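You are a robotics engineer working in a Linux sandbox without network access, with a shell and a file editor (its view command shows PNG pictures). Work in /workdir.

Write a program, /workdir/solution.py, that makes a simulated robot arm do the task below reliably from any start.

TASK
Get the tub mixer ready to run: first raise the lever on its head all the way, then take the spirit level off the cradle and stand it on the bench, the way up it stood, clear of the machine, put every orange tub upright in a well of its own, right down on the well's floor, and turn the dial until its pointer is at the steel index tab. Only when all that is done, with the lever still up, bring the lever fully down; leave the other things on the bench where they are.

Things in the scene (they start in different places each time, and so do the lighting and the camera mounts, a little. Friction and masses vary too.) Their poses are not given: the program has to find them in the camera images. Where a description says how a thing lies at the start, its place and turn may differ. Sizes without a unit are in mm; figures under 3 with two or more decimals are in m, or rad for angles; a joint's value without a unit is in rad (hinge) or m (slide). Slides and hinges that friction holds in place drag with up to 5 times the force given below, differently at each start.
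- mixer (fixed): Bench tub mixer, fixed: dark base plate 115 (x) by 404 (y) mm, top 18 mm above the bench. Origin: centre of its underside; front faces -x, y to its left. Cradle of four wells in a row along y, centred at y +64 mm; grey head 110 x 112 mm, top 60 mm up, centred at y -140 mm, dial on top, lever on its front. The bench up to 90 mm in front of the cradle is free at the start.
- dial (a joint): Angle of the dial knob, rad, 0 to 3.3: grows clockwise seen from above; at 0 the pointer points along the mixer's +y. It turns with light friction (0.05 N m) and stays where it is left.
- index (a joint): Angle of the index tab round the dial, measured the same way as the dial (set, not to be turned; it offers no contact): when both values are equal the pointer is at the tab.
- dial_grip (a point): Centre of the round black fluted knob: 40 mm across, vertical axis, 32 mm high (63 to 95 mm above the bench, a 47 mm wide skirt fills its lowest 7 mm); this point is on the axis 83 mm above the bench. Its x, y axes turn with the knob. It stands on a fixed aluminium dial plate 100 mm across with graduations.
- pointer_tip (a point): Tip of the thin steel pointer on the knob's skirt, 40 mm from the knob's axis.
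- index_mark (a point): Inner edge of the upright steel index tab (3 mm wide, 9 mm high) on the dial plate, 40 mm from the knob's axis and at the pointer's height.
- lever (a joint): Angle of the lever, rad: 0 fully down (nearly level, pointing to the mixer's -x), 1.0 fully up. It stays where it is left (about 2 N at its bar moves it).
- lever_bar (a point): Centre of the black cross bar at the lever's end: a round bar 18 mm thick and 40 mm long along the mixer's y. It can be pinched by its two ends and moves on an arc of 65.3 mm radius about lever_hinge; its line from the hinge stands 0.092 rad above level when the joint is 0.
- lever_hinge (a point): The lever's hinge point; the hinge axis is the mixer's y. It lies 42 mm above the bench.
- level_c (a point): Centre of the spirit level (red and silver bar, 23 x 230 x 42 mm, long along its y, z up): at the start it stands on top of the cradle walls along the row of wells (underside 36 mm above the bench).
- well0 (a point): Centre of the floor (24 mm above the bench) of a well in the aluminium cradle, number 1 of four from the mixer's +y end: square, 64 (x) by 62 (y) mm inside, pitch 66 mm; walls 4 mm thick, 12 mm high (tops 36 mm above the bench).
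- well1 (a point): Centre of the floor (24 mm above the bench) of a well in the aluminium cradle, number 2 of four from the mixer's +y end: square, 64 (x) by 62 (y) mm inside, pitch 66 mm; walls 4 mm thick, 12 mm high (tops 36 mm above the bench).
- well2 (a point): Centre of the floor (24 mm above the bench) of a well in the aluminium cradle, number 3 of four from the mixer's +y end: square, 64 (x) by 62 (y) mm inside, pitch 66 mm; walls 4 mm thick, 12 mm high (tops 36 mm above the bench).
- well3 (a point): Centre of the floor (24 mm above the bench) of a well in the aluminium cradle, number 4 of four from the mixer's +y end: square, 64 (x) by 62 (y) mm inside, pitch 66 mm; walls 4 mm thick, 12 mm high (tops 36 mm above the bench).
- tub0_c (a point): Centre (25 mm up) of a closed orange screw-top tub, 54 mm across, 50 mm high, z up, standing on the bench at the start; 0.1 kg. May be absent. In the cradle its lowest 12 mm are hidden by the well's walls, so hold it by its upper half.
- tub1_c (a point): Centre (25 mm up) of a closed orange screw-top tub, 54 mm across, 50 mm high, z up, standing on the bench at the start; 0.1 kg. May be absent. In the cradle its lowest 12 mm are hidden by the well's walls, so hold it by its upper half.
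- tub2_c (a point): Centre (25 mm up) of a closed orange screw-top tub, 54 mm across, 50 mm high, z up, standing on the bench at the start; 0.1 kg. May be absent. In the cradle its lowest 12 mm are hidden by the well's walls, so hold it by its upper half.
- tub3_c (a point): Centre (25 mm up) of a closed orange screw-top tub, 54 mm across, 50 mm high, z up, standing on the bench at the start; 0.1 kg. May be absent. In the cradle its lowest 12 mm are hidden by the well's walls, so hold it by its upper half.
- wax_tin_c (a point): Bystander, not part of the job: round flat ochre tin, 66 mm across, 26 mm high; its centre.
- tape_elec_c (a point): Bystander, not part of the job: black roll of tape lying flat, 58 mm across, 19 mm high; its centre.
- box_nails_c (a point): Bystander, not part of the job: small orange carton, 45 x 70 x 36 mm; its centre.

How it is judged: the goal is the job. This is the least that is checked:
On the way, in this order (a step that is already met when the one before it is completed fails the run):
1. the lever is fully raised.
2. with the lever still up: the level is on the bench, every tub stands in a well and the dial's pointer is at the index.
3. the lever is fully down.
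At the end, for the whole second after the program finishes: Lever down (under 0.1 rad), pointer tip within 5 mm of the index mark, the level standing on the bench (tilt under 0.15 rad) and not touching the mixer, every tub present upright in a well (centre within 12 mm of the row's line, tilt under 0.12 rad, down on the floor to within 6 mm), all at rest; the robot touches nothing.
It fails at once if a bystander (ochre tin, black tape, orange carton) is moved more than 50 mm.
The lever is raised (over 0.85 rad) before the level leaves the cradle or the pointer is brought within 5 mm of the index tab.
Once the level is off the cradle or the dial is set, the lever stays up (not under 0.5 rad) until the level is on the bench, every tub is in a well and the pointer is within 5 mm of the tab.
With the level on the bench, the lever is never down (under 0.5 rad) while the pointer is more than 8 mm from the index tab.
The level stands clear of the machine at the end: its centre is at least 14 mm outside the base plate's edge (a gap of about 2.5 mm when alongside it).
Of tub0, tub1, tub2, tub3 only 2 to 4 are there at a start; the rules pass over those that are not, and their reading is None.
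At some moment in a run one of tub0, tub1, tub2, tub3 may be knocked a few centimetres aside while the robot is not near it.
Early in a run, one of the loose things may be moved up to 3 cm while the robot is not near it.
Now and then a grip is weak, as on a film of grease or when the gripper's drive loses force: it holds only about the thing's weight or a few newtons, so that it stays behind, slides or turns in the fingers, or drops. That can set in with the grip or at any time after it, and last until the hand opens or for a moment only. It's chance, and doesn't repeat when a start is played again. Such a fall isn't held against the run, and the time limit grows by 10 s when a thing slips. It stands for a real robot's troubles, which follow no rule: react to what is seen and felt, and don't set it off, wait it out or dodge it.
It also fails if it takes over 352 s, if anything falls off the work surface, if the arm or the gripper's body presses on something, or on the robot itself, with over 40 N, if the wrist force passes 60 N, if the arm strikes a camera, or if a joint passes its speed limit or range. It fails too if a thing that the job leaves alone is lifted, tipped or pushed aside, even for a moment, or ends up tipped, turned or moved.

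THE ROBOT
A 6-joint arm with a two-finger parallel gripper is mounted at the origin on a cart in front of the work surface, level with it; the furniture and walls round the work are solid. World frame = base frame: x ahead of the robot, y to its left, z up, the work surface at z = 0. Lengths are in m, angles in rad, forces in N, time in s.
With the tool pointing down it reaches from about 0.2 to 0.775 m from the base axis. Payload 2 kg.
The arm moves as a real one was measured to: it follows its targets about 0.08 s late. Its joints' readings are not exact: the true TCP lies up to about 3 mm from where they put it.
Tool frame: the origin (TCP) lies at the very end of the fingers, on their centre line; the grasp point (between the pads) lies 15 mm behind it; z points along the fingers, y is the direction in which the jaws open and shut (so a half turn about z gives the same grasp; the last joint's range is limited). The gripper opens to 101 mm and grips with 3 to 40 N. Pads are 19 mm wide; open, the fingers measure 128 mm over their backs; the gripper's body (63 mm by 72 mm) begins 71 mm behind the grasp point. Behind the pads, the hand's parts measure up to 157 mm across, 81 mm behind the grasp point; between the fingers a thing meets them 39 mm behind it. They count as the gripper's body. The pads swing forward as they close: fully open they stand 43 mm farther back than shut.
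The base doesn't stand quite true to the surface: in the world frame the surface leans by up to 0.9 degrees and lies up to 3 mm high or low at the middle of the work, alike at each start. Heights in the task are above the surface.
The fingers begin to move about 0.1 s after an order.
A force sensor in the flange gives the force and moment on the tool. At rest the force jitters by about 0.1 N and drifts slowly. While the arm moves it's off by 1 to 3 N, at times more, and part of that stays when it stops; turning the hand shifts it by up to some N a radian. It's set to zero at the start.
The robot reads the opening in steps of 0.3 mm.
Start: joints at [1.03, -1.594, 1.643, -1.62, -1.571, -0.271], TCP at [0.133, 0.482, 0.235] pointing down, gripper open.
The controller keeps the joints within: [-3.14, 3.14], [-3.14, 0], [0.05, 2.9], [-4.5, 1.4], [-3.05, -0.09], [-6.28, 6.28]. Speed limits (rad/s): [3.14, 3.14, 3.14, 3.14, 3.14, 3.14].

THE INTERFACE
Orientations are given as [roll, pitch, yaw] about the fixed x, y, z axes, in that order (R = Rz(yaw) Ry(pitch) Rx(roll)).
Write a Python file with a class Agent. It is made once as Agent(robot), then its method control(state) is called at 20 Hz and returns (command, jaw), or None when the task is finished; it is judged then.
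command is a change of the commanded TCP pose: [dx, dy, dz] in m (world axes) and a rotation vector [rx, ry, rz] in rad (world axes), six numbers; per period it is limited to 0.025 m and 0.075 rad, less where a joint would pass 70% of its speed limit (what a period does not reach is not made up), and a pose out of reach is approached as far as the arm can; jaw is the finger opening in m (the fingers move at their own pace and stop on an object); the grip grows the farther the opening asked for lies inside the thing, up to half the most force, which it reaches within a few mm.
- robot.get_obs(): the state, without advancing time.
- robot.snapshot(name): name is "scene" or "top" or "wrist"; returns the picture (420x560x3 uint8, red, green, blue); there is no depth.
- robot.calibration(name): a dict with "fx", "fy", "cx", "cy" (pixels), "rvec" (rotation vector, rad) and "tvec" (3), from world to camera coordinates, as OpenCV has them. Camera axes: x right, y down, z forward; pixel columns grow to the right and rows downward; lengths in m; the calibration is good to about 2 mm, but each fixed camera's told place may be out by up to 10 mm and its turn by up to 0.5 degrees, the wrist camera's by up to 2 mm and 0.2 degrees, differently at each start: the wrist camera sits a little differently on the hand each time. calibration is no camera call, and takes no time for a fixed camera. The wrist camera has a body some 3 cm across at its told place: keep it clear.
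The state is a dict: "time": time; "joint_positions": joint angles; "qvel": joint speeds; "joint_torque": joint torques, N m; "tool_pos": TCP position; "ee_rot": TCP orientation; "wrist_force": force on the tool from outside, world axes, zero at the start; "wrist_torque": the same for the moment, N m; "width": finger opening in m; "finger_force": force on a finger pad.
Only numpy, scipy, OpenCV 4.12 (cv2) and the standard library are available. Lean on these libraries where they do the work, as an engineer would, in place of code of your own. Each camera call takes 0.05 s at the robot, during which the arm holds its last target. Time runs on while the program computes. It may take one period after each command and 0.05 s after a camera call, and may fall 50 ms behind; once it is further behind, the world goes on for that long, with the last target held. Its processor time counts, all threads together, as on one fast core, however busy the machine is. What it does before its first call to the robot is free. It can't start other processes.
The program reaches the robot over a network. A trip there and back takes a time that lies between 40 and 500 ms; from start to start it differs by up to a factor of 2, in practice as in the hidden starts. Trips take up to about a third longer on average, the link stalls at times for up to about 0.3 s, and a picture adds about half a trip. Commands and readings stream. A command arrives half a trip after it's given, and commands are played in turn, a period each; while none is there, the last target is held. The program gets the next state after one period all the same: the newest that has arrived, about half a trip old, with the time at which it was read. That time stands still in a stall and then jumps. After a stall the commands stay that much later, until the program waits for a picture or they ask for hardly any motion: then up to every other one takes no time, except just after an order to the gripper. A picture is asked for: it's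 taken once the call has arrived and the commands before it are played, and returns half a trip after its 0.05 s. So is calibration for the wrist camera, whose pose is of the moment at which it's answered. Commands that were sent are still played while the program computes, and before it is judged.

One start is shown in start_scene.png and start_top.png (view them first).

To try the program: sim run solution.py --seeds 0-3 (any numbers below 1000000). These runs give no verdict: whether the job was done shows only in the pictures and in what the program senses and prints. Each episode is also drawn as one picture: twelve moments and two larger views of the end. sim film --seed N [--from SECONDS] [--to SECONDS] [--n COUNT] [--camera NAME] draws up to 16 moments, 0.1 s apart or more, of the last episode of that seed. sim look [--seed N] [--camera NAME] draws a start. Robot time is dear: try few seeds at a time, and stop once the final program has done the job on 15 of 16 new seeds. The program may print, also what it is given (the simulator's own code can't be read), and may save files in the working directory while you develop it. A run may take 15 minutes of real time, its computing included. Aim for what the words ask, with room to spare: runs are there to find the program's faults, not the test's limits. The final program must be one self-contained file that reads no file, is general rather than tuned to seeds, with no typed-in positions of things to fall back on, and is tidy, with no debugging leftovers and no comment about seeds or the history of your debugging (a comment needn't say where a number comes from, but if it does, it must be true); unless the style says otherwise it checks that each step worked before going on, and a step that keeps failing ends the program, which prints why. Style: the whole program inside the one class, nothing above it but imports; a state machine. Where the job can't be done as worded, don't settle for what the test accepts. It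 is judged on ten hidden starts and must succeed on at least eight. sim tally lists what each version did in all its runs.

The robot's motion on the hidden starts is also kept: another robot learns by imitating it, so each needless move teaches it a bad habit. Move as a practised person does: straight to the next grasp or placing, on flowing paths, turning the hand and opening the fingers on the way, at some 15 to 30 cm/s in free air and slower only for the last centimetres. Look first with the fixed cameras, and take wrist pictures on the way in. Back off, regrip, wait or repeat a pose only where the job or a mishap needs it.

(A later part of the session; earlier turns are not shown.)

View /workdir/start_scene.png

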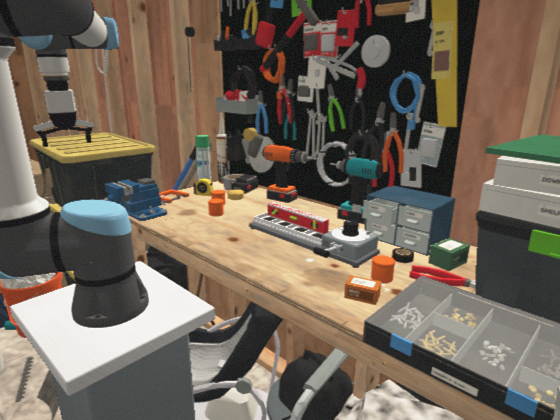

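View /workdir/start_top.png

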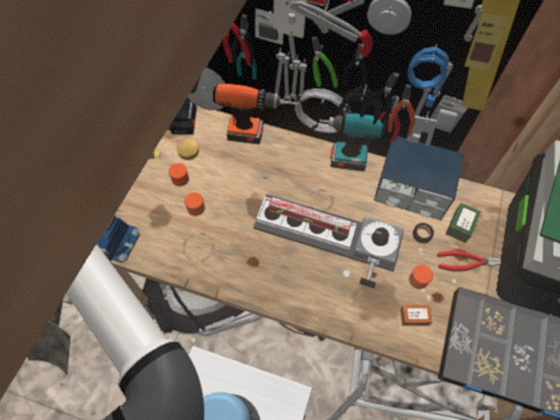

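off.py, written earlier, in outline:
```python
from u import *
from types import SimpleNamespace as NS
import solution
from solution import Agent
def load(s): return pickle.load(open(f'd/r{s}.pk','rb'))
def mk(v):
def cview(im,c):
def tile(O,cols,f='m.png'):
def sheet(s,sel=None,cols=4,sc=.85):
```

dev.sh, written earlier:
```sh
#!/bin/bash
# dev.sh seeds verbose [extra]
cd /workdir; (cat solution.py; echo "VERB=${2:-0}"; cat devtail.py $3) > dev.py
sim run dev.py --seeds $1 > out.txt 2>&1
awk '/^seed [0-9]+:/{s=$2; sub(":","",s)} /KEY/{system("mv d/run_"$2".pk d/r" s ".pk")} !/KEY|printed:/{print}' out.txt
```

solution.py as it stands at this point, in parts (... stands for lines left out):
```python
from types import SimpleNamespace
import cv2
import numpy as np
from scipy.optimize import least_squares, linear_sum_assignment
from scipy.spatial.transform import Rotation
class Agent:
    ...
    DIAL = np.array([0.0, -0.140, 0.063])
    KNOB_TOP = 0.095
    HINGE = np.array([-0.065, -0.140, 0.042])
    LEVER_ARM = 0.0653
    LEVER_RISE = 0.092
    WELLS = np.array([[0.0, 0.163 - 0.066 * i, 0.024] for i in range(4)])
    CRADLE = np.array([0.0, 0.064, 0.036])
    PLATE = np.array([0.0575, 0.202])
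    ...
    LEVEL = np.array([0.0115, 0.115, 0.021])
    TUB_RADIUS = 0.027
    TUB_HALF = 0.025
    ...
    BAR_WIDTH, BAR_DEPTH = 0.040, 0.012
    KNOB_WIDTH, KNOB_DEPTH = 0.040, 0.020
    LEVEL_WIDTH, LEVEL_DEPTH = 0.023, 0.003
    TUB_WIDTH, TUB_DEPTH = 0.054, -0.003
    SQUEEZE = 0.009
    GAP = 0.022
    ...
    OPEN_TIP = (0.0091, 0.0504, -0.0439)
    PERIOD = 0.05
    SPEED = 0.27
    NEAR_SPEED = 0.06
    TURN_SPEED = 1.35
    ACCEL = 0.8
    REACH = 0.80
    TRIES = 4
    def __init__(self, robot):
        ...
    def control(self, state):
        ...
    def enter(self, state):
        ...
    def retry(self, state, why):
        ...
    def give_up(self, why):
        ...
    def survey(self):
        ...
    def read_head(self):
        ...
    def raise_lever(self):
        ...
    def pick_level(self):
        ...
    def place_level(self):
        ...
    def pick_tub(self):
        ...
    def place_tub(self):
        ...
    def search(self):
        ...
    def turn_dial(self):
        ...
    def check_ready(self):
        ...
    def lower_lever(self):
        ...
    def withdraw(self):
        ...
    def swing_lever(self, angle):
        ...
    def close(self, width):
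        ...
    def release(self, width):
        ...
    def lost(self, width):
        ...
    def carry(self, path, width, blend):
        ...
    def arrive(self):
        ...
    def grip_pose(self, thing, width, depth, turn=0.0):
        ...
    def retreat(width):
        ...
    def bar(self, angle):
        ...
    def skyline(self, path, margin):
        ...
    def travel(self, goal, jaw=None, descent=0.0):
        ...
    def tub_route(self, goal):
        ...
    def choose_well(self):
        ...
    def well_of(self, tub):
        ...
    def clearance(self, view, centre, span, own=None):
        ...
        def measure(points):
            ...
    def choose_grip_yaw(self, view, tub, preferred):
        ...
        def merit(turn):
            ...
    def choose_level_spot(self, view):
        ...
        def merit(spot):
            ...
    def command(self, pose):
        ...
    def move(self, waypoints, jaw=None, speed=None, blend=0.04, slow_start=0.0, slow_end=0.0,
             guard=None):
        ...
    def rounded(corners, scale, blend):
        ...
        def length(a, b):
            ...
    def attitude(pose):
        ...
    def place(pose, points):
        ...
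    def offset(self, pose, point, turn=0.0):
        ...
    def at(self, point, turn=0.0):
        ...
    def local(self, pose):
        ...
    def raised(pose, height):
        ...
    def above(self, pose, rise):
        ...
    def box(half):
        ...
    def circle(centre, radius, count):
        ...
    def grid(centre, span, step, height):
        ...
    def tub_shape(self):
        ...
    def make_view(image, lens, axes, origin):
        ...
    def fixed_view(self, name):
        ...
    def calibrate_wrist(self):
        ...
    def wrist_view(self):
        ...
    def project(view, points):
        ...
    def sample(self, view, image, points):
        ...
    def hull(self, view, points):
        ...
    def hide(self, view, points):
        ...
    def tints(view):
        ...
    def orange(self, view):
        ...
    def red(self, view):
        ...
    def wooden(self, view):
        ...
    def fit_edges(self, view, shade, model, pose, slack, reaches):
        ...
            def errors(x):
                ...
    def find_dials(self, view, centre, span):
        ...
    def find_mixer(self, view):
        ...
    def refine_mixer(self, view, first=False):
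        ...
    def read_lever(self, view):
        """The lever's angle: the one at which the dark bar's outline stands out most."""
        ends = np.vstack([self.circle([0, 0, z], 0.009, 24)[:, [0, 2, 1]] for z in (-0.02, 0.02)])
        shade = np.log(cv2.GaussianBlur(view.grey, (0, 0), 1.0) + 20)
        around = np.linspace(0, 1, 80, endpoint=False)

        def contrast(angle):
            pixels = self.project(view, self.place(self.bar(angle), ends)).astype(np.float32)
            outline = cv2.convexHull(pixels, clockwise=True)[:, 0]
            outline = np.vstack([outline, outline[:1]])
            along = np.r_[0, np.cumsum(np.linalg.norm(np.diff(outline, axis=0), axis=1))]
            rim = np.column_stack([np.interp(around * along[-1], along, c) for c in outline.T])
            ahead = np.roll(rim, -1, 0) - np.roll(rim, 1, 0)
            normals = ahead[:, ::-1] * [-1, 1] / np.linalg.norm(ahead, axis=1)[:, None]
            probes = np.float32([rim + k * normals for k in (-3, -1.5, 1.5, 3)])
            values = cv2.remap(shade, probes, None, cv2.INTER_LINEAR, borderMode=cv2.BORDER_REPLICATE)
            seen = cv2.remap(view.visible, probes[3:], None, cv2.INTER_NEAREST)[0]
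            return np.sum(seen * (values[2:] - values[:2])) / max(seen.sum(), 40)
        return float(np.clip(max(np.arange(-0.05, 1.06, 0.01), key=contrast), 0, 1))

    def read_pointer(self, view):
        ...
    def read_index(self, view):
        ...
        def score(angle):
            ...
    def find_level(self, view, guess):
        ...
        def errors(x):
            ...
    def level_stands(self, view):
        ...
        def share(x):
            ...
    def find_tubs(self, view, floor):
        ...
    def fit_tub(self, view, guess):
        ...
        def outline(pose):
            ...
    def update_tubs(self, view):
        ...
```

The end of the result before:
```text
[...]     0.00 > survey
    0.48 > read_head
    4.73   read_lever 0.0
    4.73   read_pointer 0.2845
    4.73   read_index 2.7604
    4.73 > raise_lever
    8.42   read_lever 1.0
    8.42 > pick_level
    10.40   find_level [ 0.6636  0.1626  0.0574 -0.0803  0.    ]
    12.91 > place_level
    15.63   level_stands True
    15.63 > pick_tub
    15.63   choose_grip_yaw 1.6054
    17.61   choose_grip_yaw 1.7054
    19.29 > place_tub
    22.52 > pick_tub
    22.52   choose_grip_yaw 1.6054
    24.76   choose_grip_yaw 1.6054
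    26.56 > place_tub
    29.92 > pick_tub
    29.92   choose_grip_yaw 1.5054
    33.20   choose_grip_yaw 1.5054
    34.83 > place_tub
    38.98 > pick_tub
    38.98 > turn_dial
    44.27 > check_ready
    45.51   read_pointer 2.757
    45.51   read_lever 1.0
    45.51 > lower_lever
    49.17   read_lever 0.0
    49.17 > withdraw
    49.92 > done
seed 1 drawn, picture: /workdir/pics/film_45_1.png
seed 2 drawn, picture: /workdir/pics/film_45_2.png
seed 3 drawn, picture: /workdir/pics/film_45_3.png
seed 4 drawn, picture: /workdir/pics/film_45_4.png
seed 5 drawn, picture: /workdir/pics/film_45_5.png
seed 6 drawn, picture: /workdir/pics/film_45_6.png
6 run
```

```bash
cd /workdir; python3 -c "
from off import *
trace(2,33.2,35.2,2); print(); trace(3,18.7,20.4,2); print(); trace(5,43.5,45.8,2); print(); trace(1,47,50,3)
for s in range(1,7):
  print(s)
  for t,a in load(s)['ev']:
    if a[0]=='  fit': print('   %.1f'%t,a[1][:3],round(a[2],2),a[4][:3])
sheet(2,cols=5,sc=.7)"
```

View /workdir/pics/film_45_2.png

View /workdir/m.png

```text
pick_tub    33.24 [331.3 276.2  22.7] [0.1 0.  0. ] yaw 0.06 j 45.0 w 76.1 f 0.0 [-1.9 -1.1  0.2] -0.03
pick_tub    33.34 [331.4 276.2  22.7] [0. 0. 0.] yaw 0.06 j 45.0 w 64.8 f 0.0 [-2.  -1.2 -0.1] -0.02
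place_tub   33.44 [331.4 276.2  22.7] [-0.  -0.   0.3] yaw 0.06 j 45.0 w 52.8 f 16.6 [-3.1 -2.  12.1] -0.03
place_tub   33.54 [331.6 276.3  22.9] [-0.2 -0.1  3.2] yaw 0.06 j 45.0 w 52.8 f 19.5 [-2.1 -1.1  3.4] -0.04
place_tub   33.64 [331.5 276.3  22.8] [-0.2 -0.1  9.2] yaw 0.06 j 45.0 w 53.1 f 10.8 [-2.1 -0.8 -0.6] -0.03
place_tub   33.73 [331.3 276.2  22.9] [ 0.1  0.  19.6] yaw 0.06 j 45.0 w 53.4 f 2.1 [-1.7 -1.3 -0.4] -0.03
place_tub   33.84 [331.2 276.2  25.2] [ 0.2  0.  34.7] yaw 0.06 j 45.0 w 53.4 f 1.9 [-2.1 -1.1 -0.9] -0.01
place_tub   33.93 [331.2 276.2  29.9] [ 4.  -0.9 46.4] yaw 0.08 j 45.0 w 53.4 f 1.6 [-1.5 -1.5 -1.7] -0.02
place_tub   34.02 [331.2 276.2  36.8] [12.8 -3.1 47.8] yaw 0.12 j 45.0 w 53.4 f 1.9 [-1.8 -1.  -1.4] -0.02
place_tub   34.12 [331.2 276.1  50.9] [26.9 -6.7 35.6] yaw 0.18 j 45.0 w 48.8 f 0.0 [-1.8 -0.8 -0.2] -0.01
place_tub   34.23 [333.6 275.8  69.8] [35.9 -9.2 16.7] yaw 0.23 j 45.0 w 44.9 f 0.0 [-1.5 -0.6  0.2] -0.03
place_tub   34.34 [342.1 273.8  82.8] [29.7 -7.8  3.8] yaw 0.24 j 45.0 w 44.9 f 0.0 [-2.9 -0.8  1.2] -0.03
place_tub   34.42 [352.2 271.2  86.2] [19.6 -5.2  0.3] yaw 0.24 j 45.0 w 44.9 f 0.0 [-2.6 -0.6  1.6] -0.02
place_tub   34.47 [358.1 269.7  86.6] [13.7 -3.7 -0.1] yaw 0.24 j 45.0 w 44.9 f 0.0 [-1.5 -0.9 -0.5] -0.02
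place_tub   34.64 [371.5 266.   86.5] [ 0.3 -0.   0. ] yaw 0.24 j 76.0 w 44.9 f 0.0 [-1.8 -0.9 -0.1] -0.04
place_tub   34.74 [371.8 266.   86.5] [-0.   0.   0.1] yaw 0.24 j 76.0 w 44.9 f 0.0 [-2.3 -0.6 -0.3] -0.03
place_tub   34.83 [371.8 266.   86.5] [-0.  0.  0.] yaw 0.24 j 76.0 w 44.9 f 0.0 [-2.1 -0.8 -0.2] -0.01
search      34.94 [371.8 266.   86.5] [0.  0.  0.4] yaw 0.24 j 76.0 w 48.0 f 0.0 [-2.1 -0.9 -0.2] -0.03
search      35.04 [371.8 266.   86.5] [ 0.  -0.   4.7] yaw 0.24 j 76.0 w 60.5 f 0.0 [-1.9 -0.8  0. ] -0.02
search      35.14 [371.8 266.   86.5] [ 0.  -0.  16.5] yaw 0.24 j 76.0 w 73.3 f 0.0 [-2.1 -0.9  0.1] -0.04

pick_tub    18.78 [549.7 225.7  22.3] [0. 0. 0.] yaw 1.61 j 45.0 w 67.9 f 0.0 [-0.1  0.4 -0.7] 0.01
pick_tub    18.88 [549.8 225.7  22.3] [0. 0. 0.] yaw 1.61 j 45.0 w 56.2 f 0.0 [-0.3  0.5 -0.5] 0.01
place_tub   18.97 [550.  225.7  22.6] [-0.2 -0.   1.3] yaw 1.61 j 45.0 w 52.8 f 20.7 [-0.1  0.6  3. ] 0.0
place_tub   19.08 [550.  225.7  22.6] [-0.2 -0.   5.8] yaw 1.61 j 45.0 w 52.8 f 20.6 [0.  0.3 1.6] 0.0
place_tub   19.18 [549.8 225.7  22.5] [-0.  -0.  13.6] yaw 1.61 j 45.0 w 53.4 f 7.1 [-0.5 -0.1 -0.6] 0.02
place_tub   19.28 [549.6 225.7  24. ] [ 0.1  0.  26.4] yaw 1.61 j 45.0 w 53.4 f 6.4 [-0.4 -0.3 -1.1] 0.02
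place_tub   19.38 [549.6 225.7  28.5] [ 0.3 -1.3 39.7] yaw 1.61 j 45.0 w 53.4 f 5.4 [ 0.  -0.9 -1.7] 0.02
place_tub   19.48 [549.5 225.6  36.5] [ 1.1 -8.5 43.8] yaw 1.61 j 45.0 w 53.1 f 6.5 [ 0.1 -0.6 -3.1] 0.01
place_tub   19.58 [549.6 225.6  50.5] [  2.4 -20.2  35.4] yaw 1.61 j 45.0 w 46.9 f 0.0 [ 0.   0.4 -1.3] -0.0
place_tub   19.68 [550.  224.2  66.2] [  2.6 -24.7  20.5] yaw 1.61 j 45.0 w 44.9 f 0.0 [0.  1.3 0.2] 0.0
place_tub   19.78 [551.  216.7  79.9] [  1.6 -17.2   6.8] yaw 1.61 j 45.0 w 44.9 f 0.0 [ 0.  -0.8  0.1] -0.01
place_tub   19.87 [552.  207.7  85.1] [ 0.6 -8.2  1.6] yaw 1.61 j 45.0 w 44.9 f 0.0 [0.2 0.  0.3] -0.01
place_tub   19.97 [552.6 200.7  86.7] [-0.  -1.1  0. ] yaw 1.61 j 45.0 w 44.9 f 0.0 [-1.  -0.2 -0. ] 0.01
place_tub   20.07 [552.6 199.5  86.8] [-0.1  0.  -0.1] yaw 1.61 j 76.0 w 44.9 f 0.0 [-0.6  0.9 -0.5] -0.01
place_tub   20.18 [552.6 199.5  86.7] [-0.  0. -0.] yaw 1.61 j 76.0 w 44.9 f 0.0 [-0.7  0.3 -0.5] 0.02
place_tub   20.27 [552.6 199.5  86.7] [-0.  0. -0.] yaw 1.61 j 76.0 w 44.9 f 0.0 [-1.   0.3 -0.5] 0.01
search      20.38 [552.6 199.5  86.7] [ 0.  -0.   1.9] yaw 1.61 j 76.0 w 52.3 f 0.0 [-1.   0.7 -0.2] 0.01

lower_lever 43.52 [471.2  -7.8  90.4] [-14.3   1.8  -4.4] yaw -0.11 j 62.0 w 61.9 f 0.0 [ 2.8 -0.8  0.3] -0.08
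lower_lever 43.62 [465.   -7.   88.5] [-10.1   1.3  -3.2] yaw -0.11 j 62.0 w 61.9 f 0.0 [ 3.5 -1.8 -0.1] -0.09
lower_lever 43.72 [459.7  -6.3  86.8] [-5.   0.6 -1.6] yaw -0.11 j 31.0 w 61.9 f 0.0 [ 3.4 -1.3 -0. ] -0.08
lower_lever 43.80 [456.4  -5.9  85.8] [-1.7  0.2 -0.5] yaw -0.11 j 31.0 w 61.9 f 0.0 [ 2.8 -1.3  0.2] -0.08
lower_lever 43.92 [454.8  -5.7  85.3] [-0.1  0.  -0.1] yaw -0.11 j 31.0 w 61.9 f 0.0 [ 2.9 -1.6  0.3] -0.08
lower_lever 44.02 [454.7  -5.7  85.3] [ 0. -0. -0.] yaw -0.11 j 31.0 w 54.8 f 0.0 [ 3.2 -1.6  0. ] -0.08
lower_lever 44.12 [454.7  -5.7  85.2] [ 0. -0. -0.] yaw -0.11 j 31.0 w 41.2 f 0.0 [ 3.  -1.8  0.1] -0.08
lower_lever 44.23 [454.7  -5.8  85.4] [-1.5  0.3 -1. ] yaw -0.11 j 31.0 w 39.5 f 19.0 [ 1.3 -2.2  3.4] -0.04
lower_lever 44.32 [454.7  -5.8  85.4] [-7.1  0.9 -4.6] yaw -0.11 j 31.0 w 39.5 f 19.0 [ 1.  -2.   3.7] -0.03
lower_lever 44.42 [454.4  -5.8  85.2] [-13.8   1.7 -10. ] yaw -0.11 j 31.0 w 39.5 f 19.1 [ 4.5 -2.4  5.3] -0.04
lower_lever 44.51 [452.3  -5.5  83.9] [-17.8   2.2 -15.2] yaw -0.11 j 31.0 w 39.5 f 19.2 [ 7.8 -1.7  5.8] -0.04
lower_lever 44.62 [445.1  -4.7  78.8] [-15.8   1.9 -17.4] yaw -0.11 j 31.0 w 39.5 f 19.3 [ 8.  -2.2  5.5] -0.06
lower_lever 44.72 [439.1  -4.1  73.2] [-13.9   1.8 -19.9] yaw -0.11 j 31.0 w 39.5 f 19.4 [ 8.6 -2.3  5.3] -0.09
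lower_lever 44.82 [433.3  -3.4  66.3] [-11.1   1.5 -21.4] yaw -0.11 j 31.0 w 39.5 f 19.7 [ 7.1 -2.3  6.4] -0.08
lower_lever 44.92 [428.5  -2.9  58.7] [ -7.8   1.1 -20.9] yaw -0.11 j 31.0 w 39.5 f 20.0 [ 4.7 -2.3  7.4] -0.07
lower_lever 45.02 [424.7  -2.5  50.5] [ -4.6   0.8 -17.2] yaw -0.11 j 31.0 w 39.5 f 20.3 [ 3.6 -2.6  7.4] -0.07
lower_lever 45.12 [422.   -2.2  41.8] [-2.1  0.5 -9.8] yaw -0.11 j 31.0 w 39.5 f 20.5 [ 3.  -3.   7.2] -0.08
lower_lever 45.23 [420.8  -2.   35.9] [-0.9  0.3 -3.9] yaw -0.11 j 62.0 w 39.5 f 20.7 [ 2.5 -2.2  6.7] -0.06
lower_lever 45.32 [420.5  -2.   33.2] [-0.6  0.3 -1.2] yaw -0.11 j 62.0 w 39.5 f 20.7 [ 3.6 -2.9  6.1] -0.06
lower_lever 45.42 [420.3  -2.   32.4] [-0.5  0.3 -0.4] yaw -0.11 j 62.0 w 40.6 f 0.0 [ 2.7 -1.2  0.4] -0.07
lower_lever 45.52 [419.9  -1.7  32. ] [ 0.  0. -0.] yaw -0.11 j 62.0 w 53.1 f 0.0 [ 2.6 -1.5  0.7] -0.07

turn_dial   47.02 [644.3 -38.5  72.6] [ 0.1 -0.  -0.5] yaw 2.37 j 31.0 w 61.9 f 0.0 [1.3 3.8 0.8] -0.06
turn_dial   47.18 [644.4 -38.5  72.1] [ 0. -0.  0.] yaw 2.37 j 31.0 w 55.9 f 0.0 [1.7 3.6 0.4] -0.05
turn_dial   47.33 [644.9 -38.1  72.5] [-0.5 -0.4 -0.4] yaw 2.37 j 31.0 w 38.6 f 19.4 [-0.4  6.6  3.9] -0.05
turn_dial   47.49 [644.8 -38.1  72.5] [-0.4 -0.4 -0.4] yaw 2.32 j 31.0 w 38.6 f 19.7 [2.7 6.5 4.1] -0.04
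turn_dial   47.64 [644.8 -38.1  72.5] [-0.4 -0.4 -0.4] yaw 2.19 j 31.0 w 38.6 f 19.6 [2.8 6.3 3.7] 0.13
turn_dial   47.77 [644.8 -38.1  72.5] [-0.4 -0.4 -0.4] yaw 1.99 j 31.0 w 38.6 f 19.6 [2.9 7.5 4.4] 0.13
turn_dial   47.94 [644.8 -38.1  72.5] [-0.4 -0.4 -0.4] yaw 1.79 j 31.0 w 38.6 f 19.6 [3.7 5.6 4.1] 0.13
turn_dial   48.08 [644.8 -38.1  72.5] [-0.4 -0.4 -0.4] yaw 1.59 j 31.0 w 38.6 f 19.6 [3.7 3.9 4. ] 0.17
turn_dial   48.23 [644.8 -38.1  72.5] [-0.4 -0.4 -0.4] yaw 1.38 j 31.0 w 38.6 f 19.6 [2.9 4.3 4. ] 0.19
turn_dial   48.38 [644.8 -38.2  72.5] [-0.4 -0.4 -0.4] yaw 1.18 j 31.0 w 38.6 f 19.6 [1.9 4.3 3.5] 0.18
turn_dial   48.52 [644.8 -38.2  72.5] [-0.4 -0.3 -0.4] yaw 0.98 j 31.0 w 38.6 f 19.6 [1.8 3.2 4.3] 0.19
turn_dial   48.68 [644.8 -38.2  72.5] [-0.4 -0.4 -0.4] yaw 0.78 j 31.0 w 38.6 f 19.6 [1.1 1.8 3. ] 0.2
turn_dial   48.83 [644.8 -38.2  72.5] [-0.4 -0.3 -0.4] yaw 0.57 j 31.0 w 38.6 f 19.5 [0.2 2.5 3.9] 0.22
turn_dial   48.99 [644.8 -38.2  72.5] [-0.4 -0.3 -0.4] yaw 0.38 j 31.0 w 38.6 f 19.5 [-0.6  2.3  4. ] 0.2
turn_dial   49.12 [644.8 -38.2  72.5] [-0.4 -0.3 -0.4] yaw 0.26 j 31.0 w 38.6 f 19.5 [-0.9  0.9  4.2] 0.2
turn_dial   49.27 [644.8 -38.2  72.5] [-0.4 -0.3 -0.4] yaw 0.22 j 31.0 w 38.6 f 19.5 [-2.7  1.9  4.1] 0.18
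turn_dial   49.44 [644.8 -38.2  72.5] [-0.4 -0.3 -0.4] yaw 0.22 j 62.0 w 38.6 f 19.5 [-2.7  2.2  3.9] 0.17
turn_dial   49.58 [644.8 -38.2  72.5] [-0.4 -0.3 -0.4] yaw 0.22 j 62.0 w 38.6 f 19.5 [-3.   2.5  4.1] 0.16
check_ready 49.73 [644.4 -38.4  72.2] [-1.3 -0.4  0.9] yaw 0.22 j 62.0 w 44.9 f 0.0 [-3.8 -1.1  0.8] -0.02
check_ready 49.88 [644.4 -38.5  72.1] [-7.9 -1.8  6.1] yaw 0.22 j 62.0 w 61.6 f 0.0 [-3.9 -1.1  1. ] -0.01
1
   0.0 [-0.0007 -0.0013 -0.0002] 0.9 [-0.6581 -1.3475 -0.1508]
   4.4 [0.6136 0.0984 0.0024] 0.77 [3.9059 1.4187 2.4446]
   10.0 [0.6135 0.098  0.0022] 1.0 [-0.1584 -0.3838 -0.2207]
   17.0 [0.4336 0.3221 0.0296] 1.0 [ 0.6163 -1.8716  2.3668]
   17.0 [0.5033 0.3715 0.0307] 0.96 [ 1.3427 -0.4909  3.4532]
   22.0 [0.6075 0.128  0.0521] 0.89 [ 0.8541 -0.2364  0.9209]
   24.1 [0.5049 0.3711 0.0293] 0.98 [-0.132  -0.9301  2.0903]
   24.1 [0.614  0.3656 0.0294] 0.95 [ 0.9677 -0.4261  2.2046]
   28.7 [0.5931 0.1925 0.0519] 0.9 [ 1.0744 -0.1507  0.7207]
   30.8 [0.5046 0.3713 0.0292] 1.0 [-0.4482 -0.7158  1.9855]
   35.3 [0.5782 0.2572 0.0521] 0.88 [0.7676 0.1551 0.8357]
   38.9 [ 0.4596 -0.3292  0.0298] 0.97 [-0.4241  0.7758  2.5503]
   44.9 [0.6219 0.0638 0.0524] 0.9 [ 0.7089 -0.1339  1.1794]
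   50.8 [0.6136 0.0985 0.0021] 0.95 [ 0.1327  0.4302 -0.1389]
2
   0.0 [-0.0011  0.0004  0.0002] 1.0 [-1.1278  0.351   0.1714]
   4.5 [0.5919 0.0433 0.0022] 0.79 [7.8458 1.5943 2.1849]
   10.2 [0.5915 0.0425 0.0016] 0.99 [-0.3915 -0.8748 -0.6075]
   17.0 [0.4866 0.3476 0.0288] 1.0 [-0.4264 -0.4135  2.2232]
   17.0 [0.6203 0.3337 0.0277] 0.96 [ 7.284  -5.3173  1.147 ]
   17.0 [0.3476 0.2895 0.0256] 0.16 [ 1.6056 -4.4796 -0.9678]
   22.1 [0.5987 0.0726 0.052 ] 0.92 [ 0.7426 -0.188   1.4542]
   24.3 [0.6208 0.3345 0.0283] 1.0 [-1.2103 -1.5331  1.7281]
   29.1 [0.6124 0.1371 0.0515] 0.9 [ 0.7331 -0.2094  0.9261]
   31.7 [0.3314 0.2762 0.0287] 1.0 [0.3587 0.2382 2.1678]
   36.2 [0.3314 0.2759 0.0282] 1.0 [-2.6431 -0.0578  1.612 ]
   37.9 [0.3316 0.2764 0.029 ] 1.0 [0.5883 0.3669 2.3736]
   43.4 [0.6262 0.2017 0.0516] 0.88 [ 0.7961 -0.192   1.0242]
   46.6 [ 0.4022 -0.2385  0.0292] 0.98 [-0.7916 -1.5186  2.5906]
   52.2 [0.5852 0.0081 0.052 ] 0.92 [ 0.9608 -0.1333  1.4146]
   57.5 [0.5922 0.0433 0.0021] 0.96 [0.7078 0.8802 0.5105]
3
   0.0 [ 0.0004  0.0001 -0.0005] 1.0 [ 0.3747  0.0616 -0.5347]
   4.8 [ 0.5776 -0.0483  0.0026] 0.81 [5.9627 0.9228 2.551 ]
   10.4 [ 0.5771 -0.0489  0.0019] 1.0 [-0.4362 -0.6121 -0.6169]
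   17.3 [0.5498 0.2257 0.0284] 0.98 [-0.2342 -2.302   1.4324]
   21.6 [0.5489 0.2255 0.0284] 1.0 [-1.1173  0.4851  1.5084]
   23.0 [0.5492 0.2258 0.0287] 1.0 [-0.8002 -2.1868  1.7678]
   27.8 [ 0.5767 -0.0183  0.052 ] 0.91 [ 0.7784 -0.3627  1.0535]
   30.2 [0.5198 0.3195 0.0285] 0.98 [-0.1573 -1.4898  1.5582]
   30.2 [0.4495 0.3759 0.0286] 0.95 [-1.476  -2.1434  1.6913]
   35.1 [0.574  0.0477 0.0516] 0.86 [ 0.5766 -0.2411  0.6899]
   37.6 [0.449  0.3763 0.0294] 0.98 [ 0.9784 -1.6809  2.4406]
   42.5 [0.5719 0.1136 0.0516] 0.88 [ 0.9321 -0.3532  0.6998]
   45.5 [ 0.4086 -0.224   0.0281] 1.0 [-0.4461  1.0237  1.1515]
   51.0 [ 0.5786 -0.0831  0.0524] 0.88 [0.1085 0.7686 1.494 ]
   56.5 [ 0.5776 -0.0484  0.0021] 0.95 [0.5102 0.5123 0.1513]
4
   0.0 [0.0005 0.     0.0018] 0.9 [0.4853 0.0041 1.8254]
   4.5 [0.5971 0.104  0.0023] 0.77 [ 4.2621 -0.1971  2.3451]
   10.0 [0.5968 0.1033 0.0018] 0.97 [-0.3162 -0.6915 -0.5274]
   17.1 [0.5334 0.3885 0.0288] 0.97 [1.4435 1.4843 2.0126]
   17.1 [0.5552 0.3194 0.0293] 0.98 [2.2081 1.4283 2.4563]
   22.1 [0.618  0.1978 0.0521] 0.91 [ 0.914  -0.3957  1.3033]
   24.0 [0.5342 0.3898 0.0294] 1.0 [-0.7599 -0.1867  2.6084]
   28.5 [0.6309 0.2625 0.0518] 0.9 [ 0.0393 -0.2576  1.0055]
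   31.9 [ 0.4396 -0.2461  0.0294] 1.0 [ 0.5522 -0.1492  2.6052]
   38.1 [0.5905 0.0691 0.0521] 0.94 [1.1064 0.0399 1.3178]
   43.9 [0.5967 0.1042 0.0023] 0.87 [-0.018   0.8598  0.5113]
5
   0.0 [0.0015 0.0005 0.0012] 1.0 [1.4702 0.5227 1.2298]
   4.0 [0.5652 0.1226 0.0025] 0.83 [4.263  1.2497 2.5089]
   9.3 [0.5648 0.1219 0.0021] 0.99 [-0.4863 -0.6175 -0.3701]
   15.9 [0.4662 0.3963 0.0299] 1.0 [0.2357 0.3007 2.7776]
   15.9 [0.579  0.4102 0.0284] 0.94 [ 1.952  -0.7686  1.2176]
   20.4 [0.5766 0.2181 0.0524] 0.91 [ 0.9799 -0.252   1.2377]
   22.2 [0.5796 0.4107 0.0289] 0.98 [-0.3948 -0.3033  1.7495]
   26.6 [0.5837 0.2841 0.052 ] 0.9 [0.6907 0.1982 0.8989]
   30.4 [ 0.5136 -0.3534  0.0294] 0.98 [-0.4421  0.6264  2.27  ]
   36.6 [0.5616 0.0869 0.0526] 0.94 [ 0.7459 -0.2939  1.46  ]
   42.7 [0.5651 0.1226 0.0024] 0.87 [0.3451 0.646  0.2656]
6
   0.0 [ 0.0004  0.0006 -0.0012] 1.0 [ 0.404   0.6155 -1.1633]
   4.7 [0.6532 0.0962 0.0024] 0.81 [7.6495 1.345  2.4146]
   10.4 [0.6526 0.0953 0.0012] 0.98 [-0.6315 -0.8952 -1.174 ]
   17.6 [0.5378 0.3356 0.029 ] 0.98 [-0.1631 -0.36    2.7639]
   17.6 [0.4777 0.3952 0.0288] 1.0 [-0.2684 -0.7514  2.5317]
   22.5 [0.6599 0.1921 0.0521] 0.92 [ 0.924  -0.0113  1.8538]
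   24.8 [0.4915 0.4542 0.0283] 0.86 [ 1.4633 -1.8469  2.0589]
   29.9 [0.6638 0.2587 0.0517] 0.9 [0.5196 0.6856 1.4803]
   33.2 [ 0.604  -0.253   0.0285] 0.97 [-0.007  -1.0377  2.3014]
   39.0 [0.6512 0.0606 0.052 ] 0.92 [0.8527 0.2354 1.7855]
   45.5 [0.6528 0.0965 0.0022] 0.87 [0.1611 1.1143 0.9405]
```

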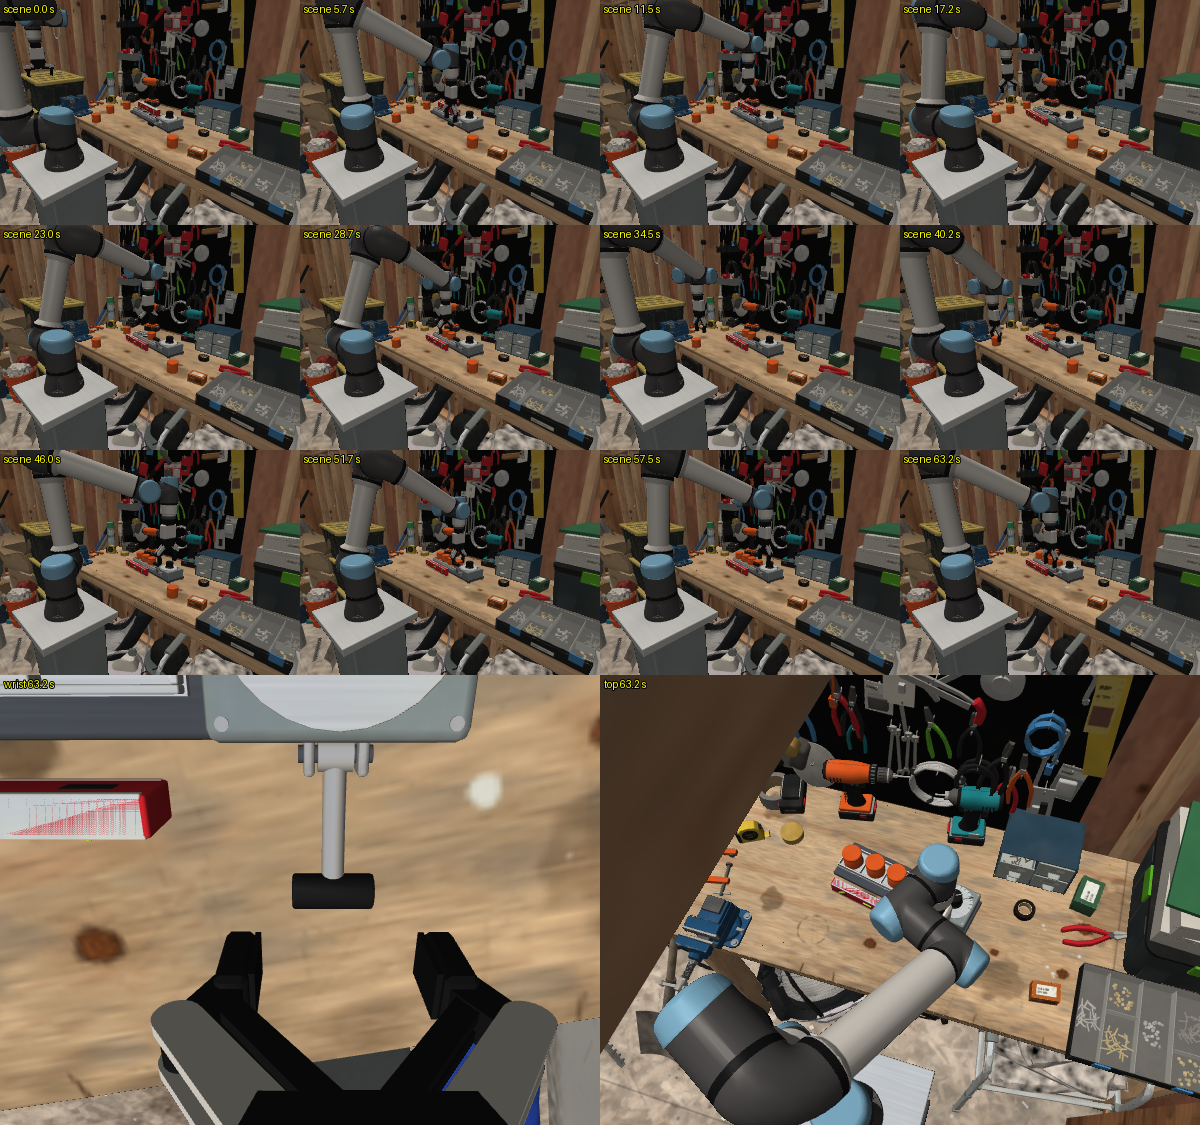

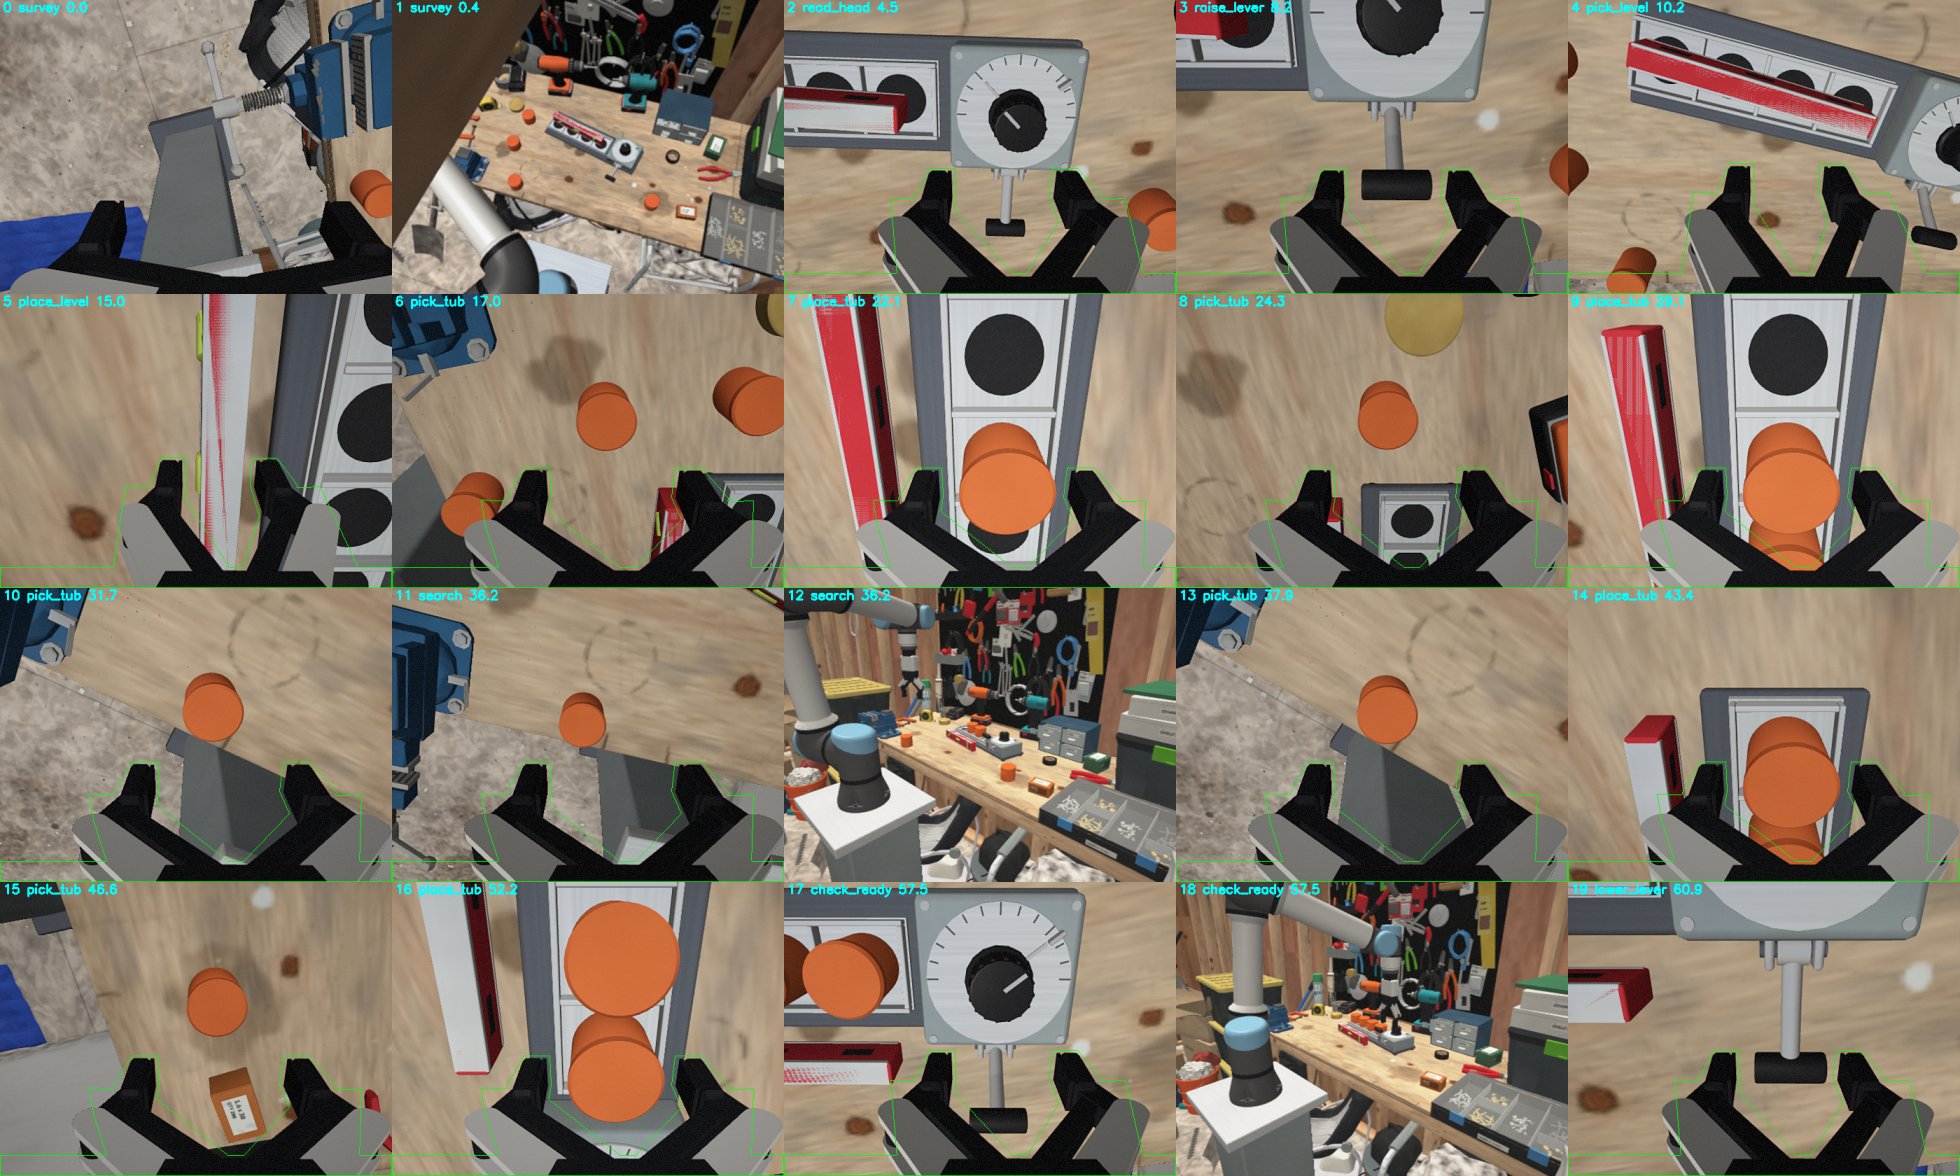

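```bash
cd /workdir; cat > x_press.py <<'E'
def place_tub(s):
    s.n=getattr(s,'n',0)+1
    if s.n==1:
        well=s.choose_well(); goal=s.grip_pose(s.at(s.WELLS[well]+[0,0,s.TUB_HALF-.010],np.pi/2),s.TUB_WIDTH,s.TUB_DEPTH)
        yield from s.carry(s.tub_route(goal),s.TUB_WIDTH,blend=.03)
        yield from s.release(s.TUB_WIDTH); s.filled.add(well); return 'pick_tub'
    if s.n==2:
        # lay a tub on its side and photograph it
        p=np.r_[.42,.1,.14,np.pi/2,0]
        yield from s.move([s.raised(s.pose,.14),p,np.r_[.42,.1,.05,np.pi/2,-1.1]],speed=.15)
        yield from s.release(s.TUB_WIDTH)
        yield from s.move([s.above(s.pose,.09),np.r_[.42,.1,.16,np.pi/2,0]],speed=.15)
        for y in (1.57,.7,0):
            yield from s.move([np.r_[.42,.1,.14,y,0]]); yield from s.wrist_view()
        return 'done'
Agent.place_tub=place_tub
E
cp d/r0.pk d/keep0.pk; ./dev.sh 7 0 x_press.py; python3 -c "
from off import *
L=load(7)['log']; t=[o['time'] for st,o,p,j in L if o['wrist_force'][2]>15 and st=='place_tub']; trace(7,t[0]-.1,t[0]+.5)
print(np.array([o['joint_positions'] for st,o,p,j in L if p[4]<-1.09][-1]))
V=load(7)['views']; tile([cv2.resize(v['im'][...,::-1],None,fx=1.7,fy=1.7,interpolation=cv2.INTER_CUBIC) for v in V[-3:]+[load(5)['views'][-2]]],2)"
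```

View /workdir/m.png

```text
seed 7: ran (39.25 s, 0.33 s of it while the program computed)
  peaks (forces smoothed over 0.04 s; joint_speed as a share of its limit): {'wrist_N': 48.4, 'joint_speed': 0.43}
seed 7 drawn, picture: /workdir/pics/film_46_7.png
1 run
place_tub   21.98 [611.4 -53.9  49.9] [  0.2  -0.  -14.8] yaw 1.43 j 45.0 w 52.8 f 20.8 [-0.5  0.6 -0.9] -0.01
place_tub   22.03 [611.4 -53.9  46.4] [  0.1  -0.  -11.3] yaw 1.43 j 45.0 w 52.8 f 24.2 [-6.9  3.1 34.1] 0.0
place_tub   22.08 [612.9 -54.4  45.6] [ -1.3   0.4 -10.5] yaw 1.43 j 45.0 w 52.8 f 21.8 [-8.7  2.3 51.2] 0.0
place_tub   22.13 [613.7 -54.6  44.2] [-2.2  0.7 -9.1] yaw 1.43 j 45.0 w 53.1 f 21.7 [-8.3  1.6 47.8] 0.0
place_tub   22.17 [613.9 -54.7  42.9] [-2.3  0.7 -7.8] yaw 1.43 j 45.0 w 53.1 f 22.1 [-8.7  1.8 47.4] 0.01
place_tub   22.23 [613.9 -54.7  40.6] [-2.4  0.8 -5.5] yaw 1.43 j 45.0 w 53.1 f 22.2 [-7.9  2.1 47.8] -0.01
place_tub   22.27 [613.9 -54.8  39.8] [-2.4  0.8 -4.7] yaw 1.43 j 45.0 w 53.1 f 22.2 [-7.5  1.4 47.4] -0.0
place_tub   22.33 [613.9 -54.8  39.3] [-2.4  0.8 -4.2] yaw 1.43 j 76.0 w 53.1 f 22.2 [-7.6  1.6 48.1] 0.01
place_tub   22.37 [613.9 -54.8  39.2] [-2.4  0.8 -4.1] yaw 1.43 j 76.0 w 53.1 f 21.9 [-8.2  1.4 48.8] 0.01
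place_tub   22.43 [613.9 -54.8  39.2] [-2.4  0.8 -4.1] yaw 1.43 j 76.0 w 53.1 f 21.9 [-8.   1.5 48.5] -0.0
place_tub   22.48 [613.9 -54.8  39.2] [-2.4  0.8 -4.1] yaw 1.43 j 76.0 w 53.1 f 21.9 [-8.1  1.6 48. ] 0.0
place_tub   22.52 [613.9 -54.8  39.2] [-2.4  0.8 -4.1] yaw 1.43 j 76.0 w 53.1 f 21.9 [-8.1  1.4 48.2] -0.02
[-0.732  -1.3016  2.1104 -1.4588 -0.8461 -2.6741]
```

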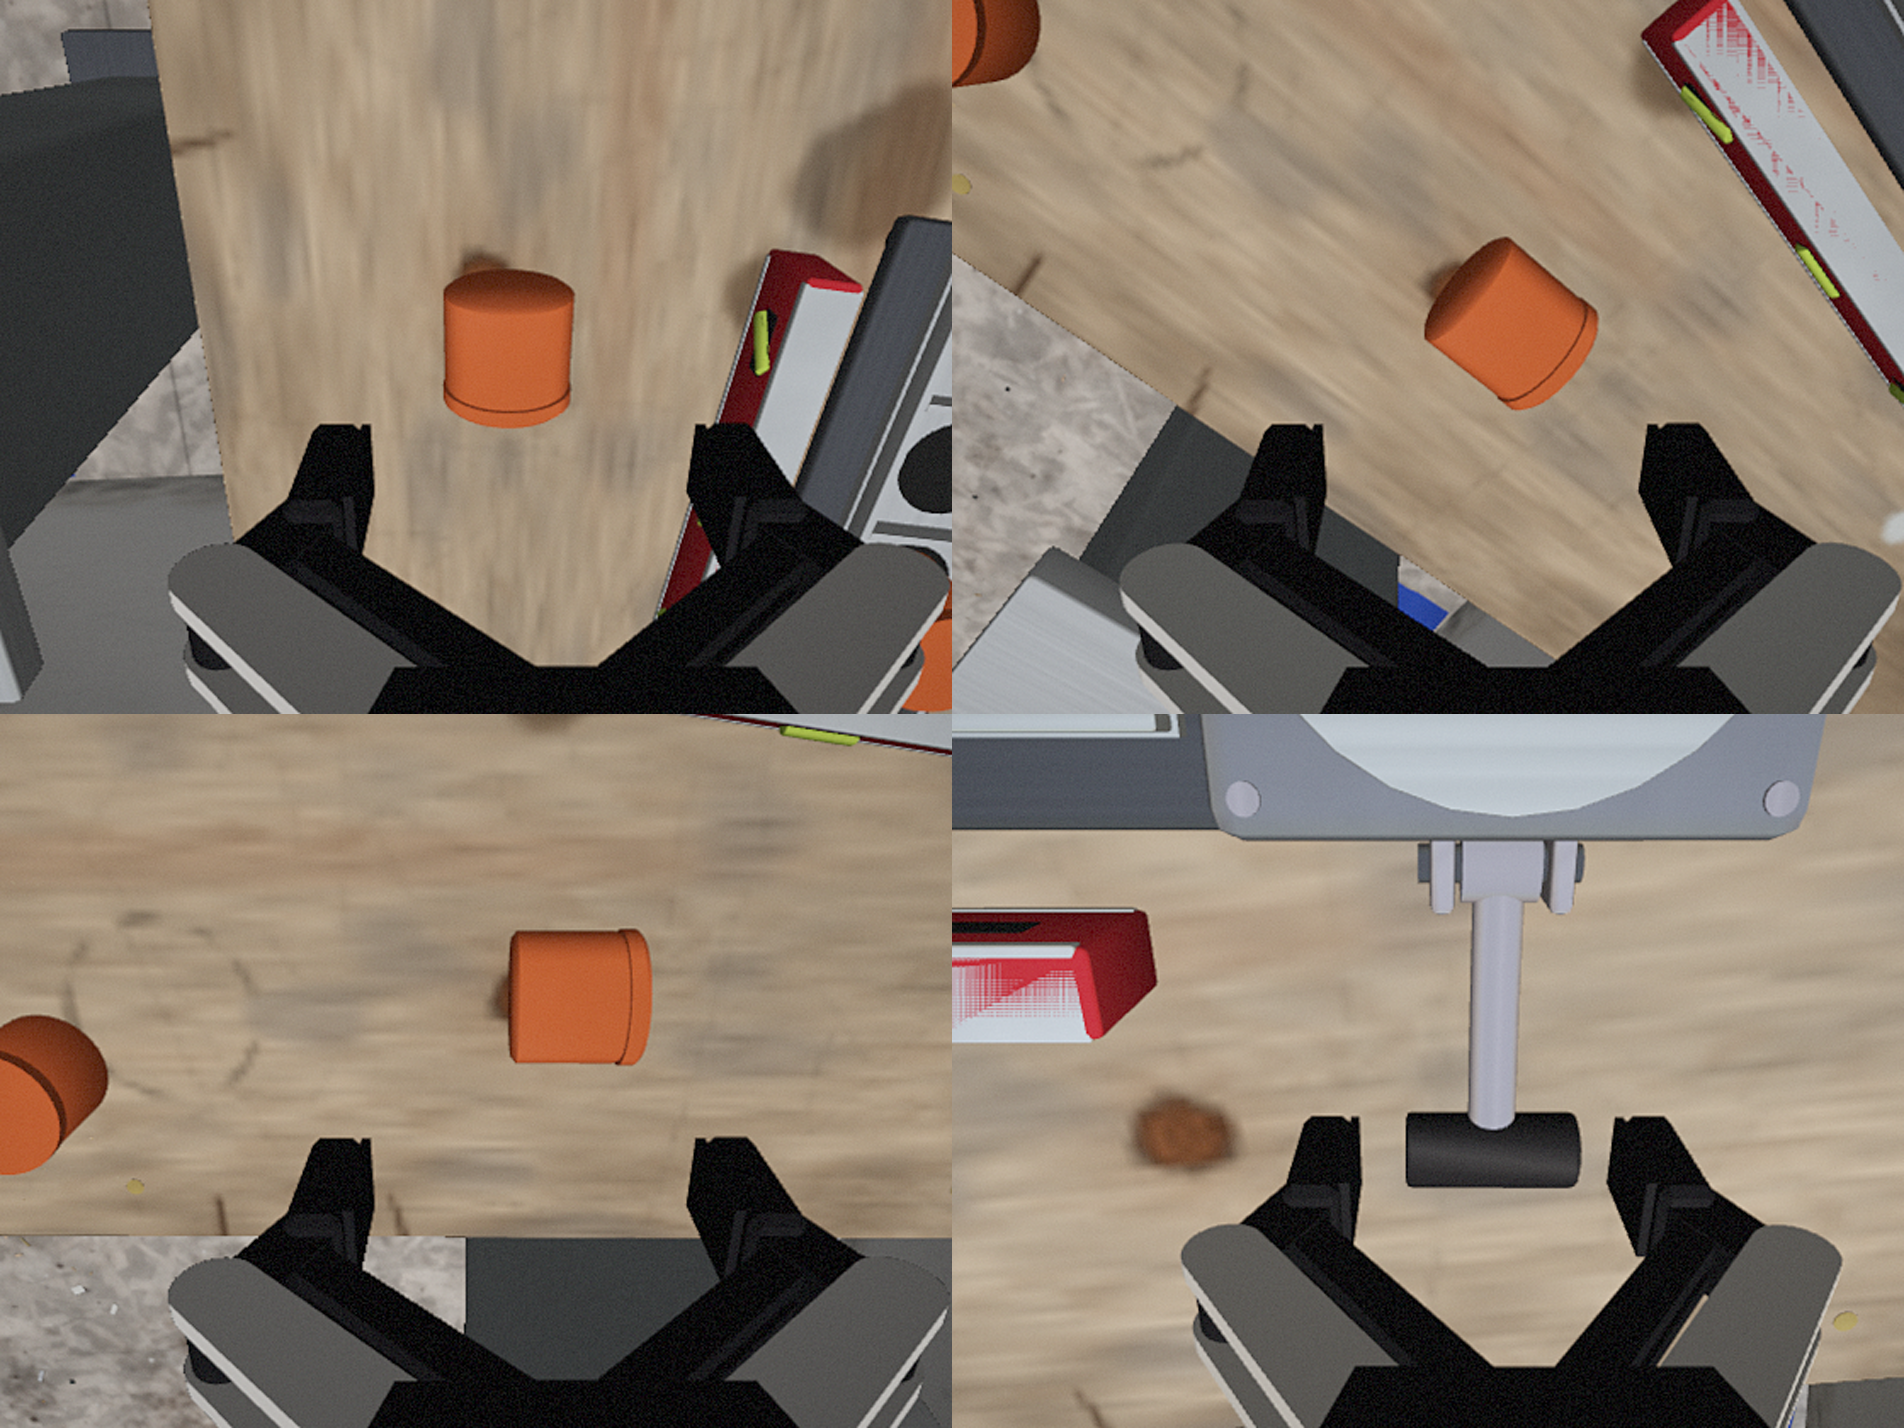

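```bash
cd /workdir; cp d/r7.pk d/lying.pk; cat > x_sq.py <<'E'
def close(s,w):
    if w==s.BAR_WIDTH: return (yield from Base.close(s,w))
    for q in (1,2,3,4,5,6,9):
        s.jaw=w-q/1000
        for _ in range(16 if q==1 else 10): yield s.command(s.pose)
        print(w,q,s.obs['width'],round(s.obs['finger_force'],1))
    return True
Agent.close=close
def pt(s):
    yield s.command(s.pose); return 'done'
Agent.place_tub=pt
E
./dev.sh 8 0 x_sq.py
python3 -c "
from off import *
import inspect
v=load(5)['views'][-2]; A,w=mk(v)
src=inspect.getsource(Agent.read_lever).replace('return float(np.clip(max(np.arange(-0.05, 1.06, 0.01), key=contrast), 0, 1))','return [round(float(contrast(a)),2) for a in np.arange(-.05,1.05,.05)]')
import textwrap; exec(textwrap.dedent(src)); print(read_lever(A,w))"
```

```text
seed 8: ran (26.52 s, 0.31 s of it while the program computed)
  peaks (forces smoothed over 0.04 s; joint_speed as a share of its limit): {'wrist_N': 12.94, 'joint_speed': 0.4}
    0.023 1 0.02272 11.4
    0.023 2 0.022436 17.7
    0.023 3 0.022436 17.7
    0.023 4 0.022436 17.7
    0.023 5 0.022436 17.7
    0.023 6 0.022436 17.7
    0.023 9 0.022436 17.7
    0.054 1 0.053392 6.1
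    0.054 2 0.052824 18.2
    0.054 3 0.052824 19.2
    0.054 4 0.052824 19.2
    0.054 5 0.052824 19.2
    0.054 6 0.052824 19.2
    0.054 9 0.052824 19.2
seed 8 drawn, picture: /workdir/pics/film_47_8.png
1 run
[0.65, 0.42, 0.46, 0.24, 0.09, 0.03, -0.0, -0.02, -0.03, -0.05, -0.07, -0.09, -0.11, -0.12, -0.11, -0.1, 0.03, 0.08, 0.27, 0.26, 0.03, 0.01]
```

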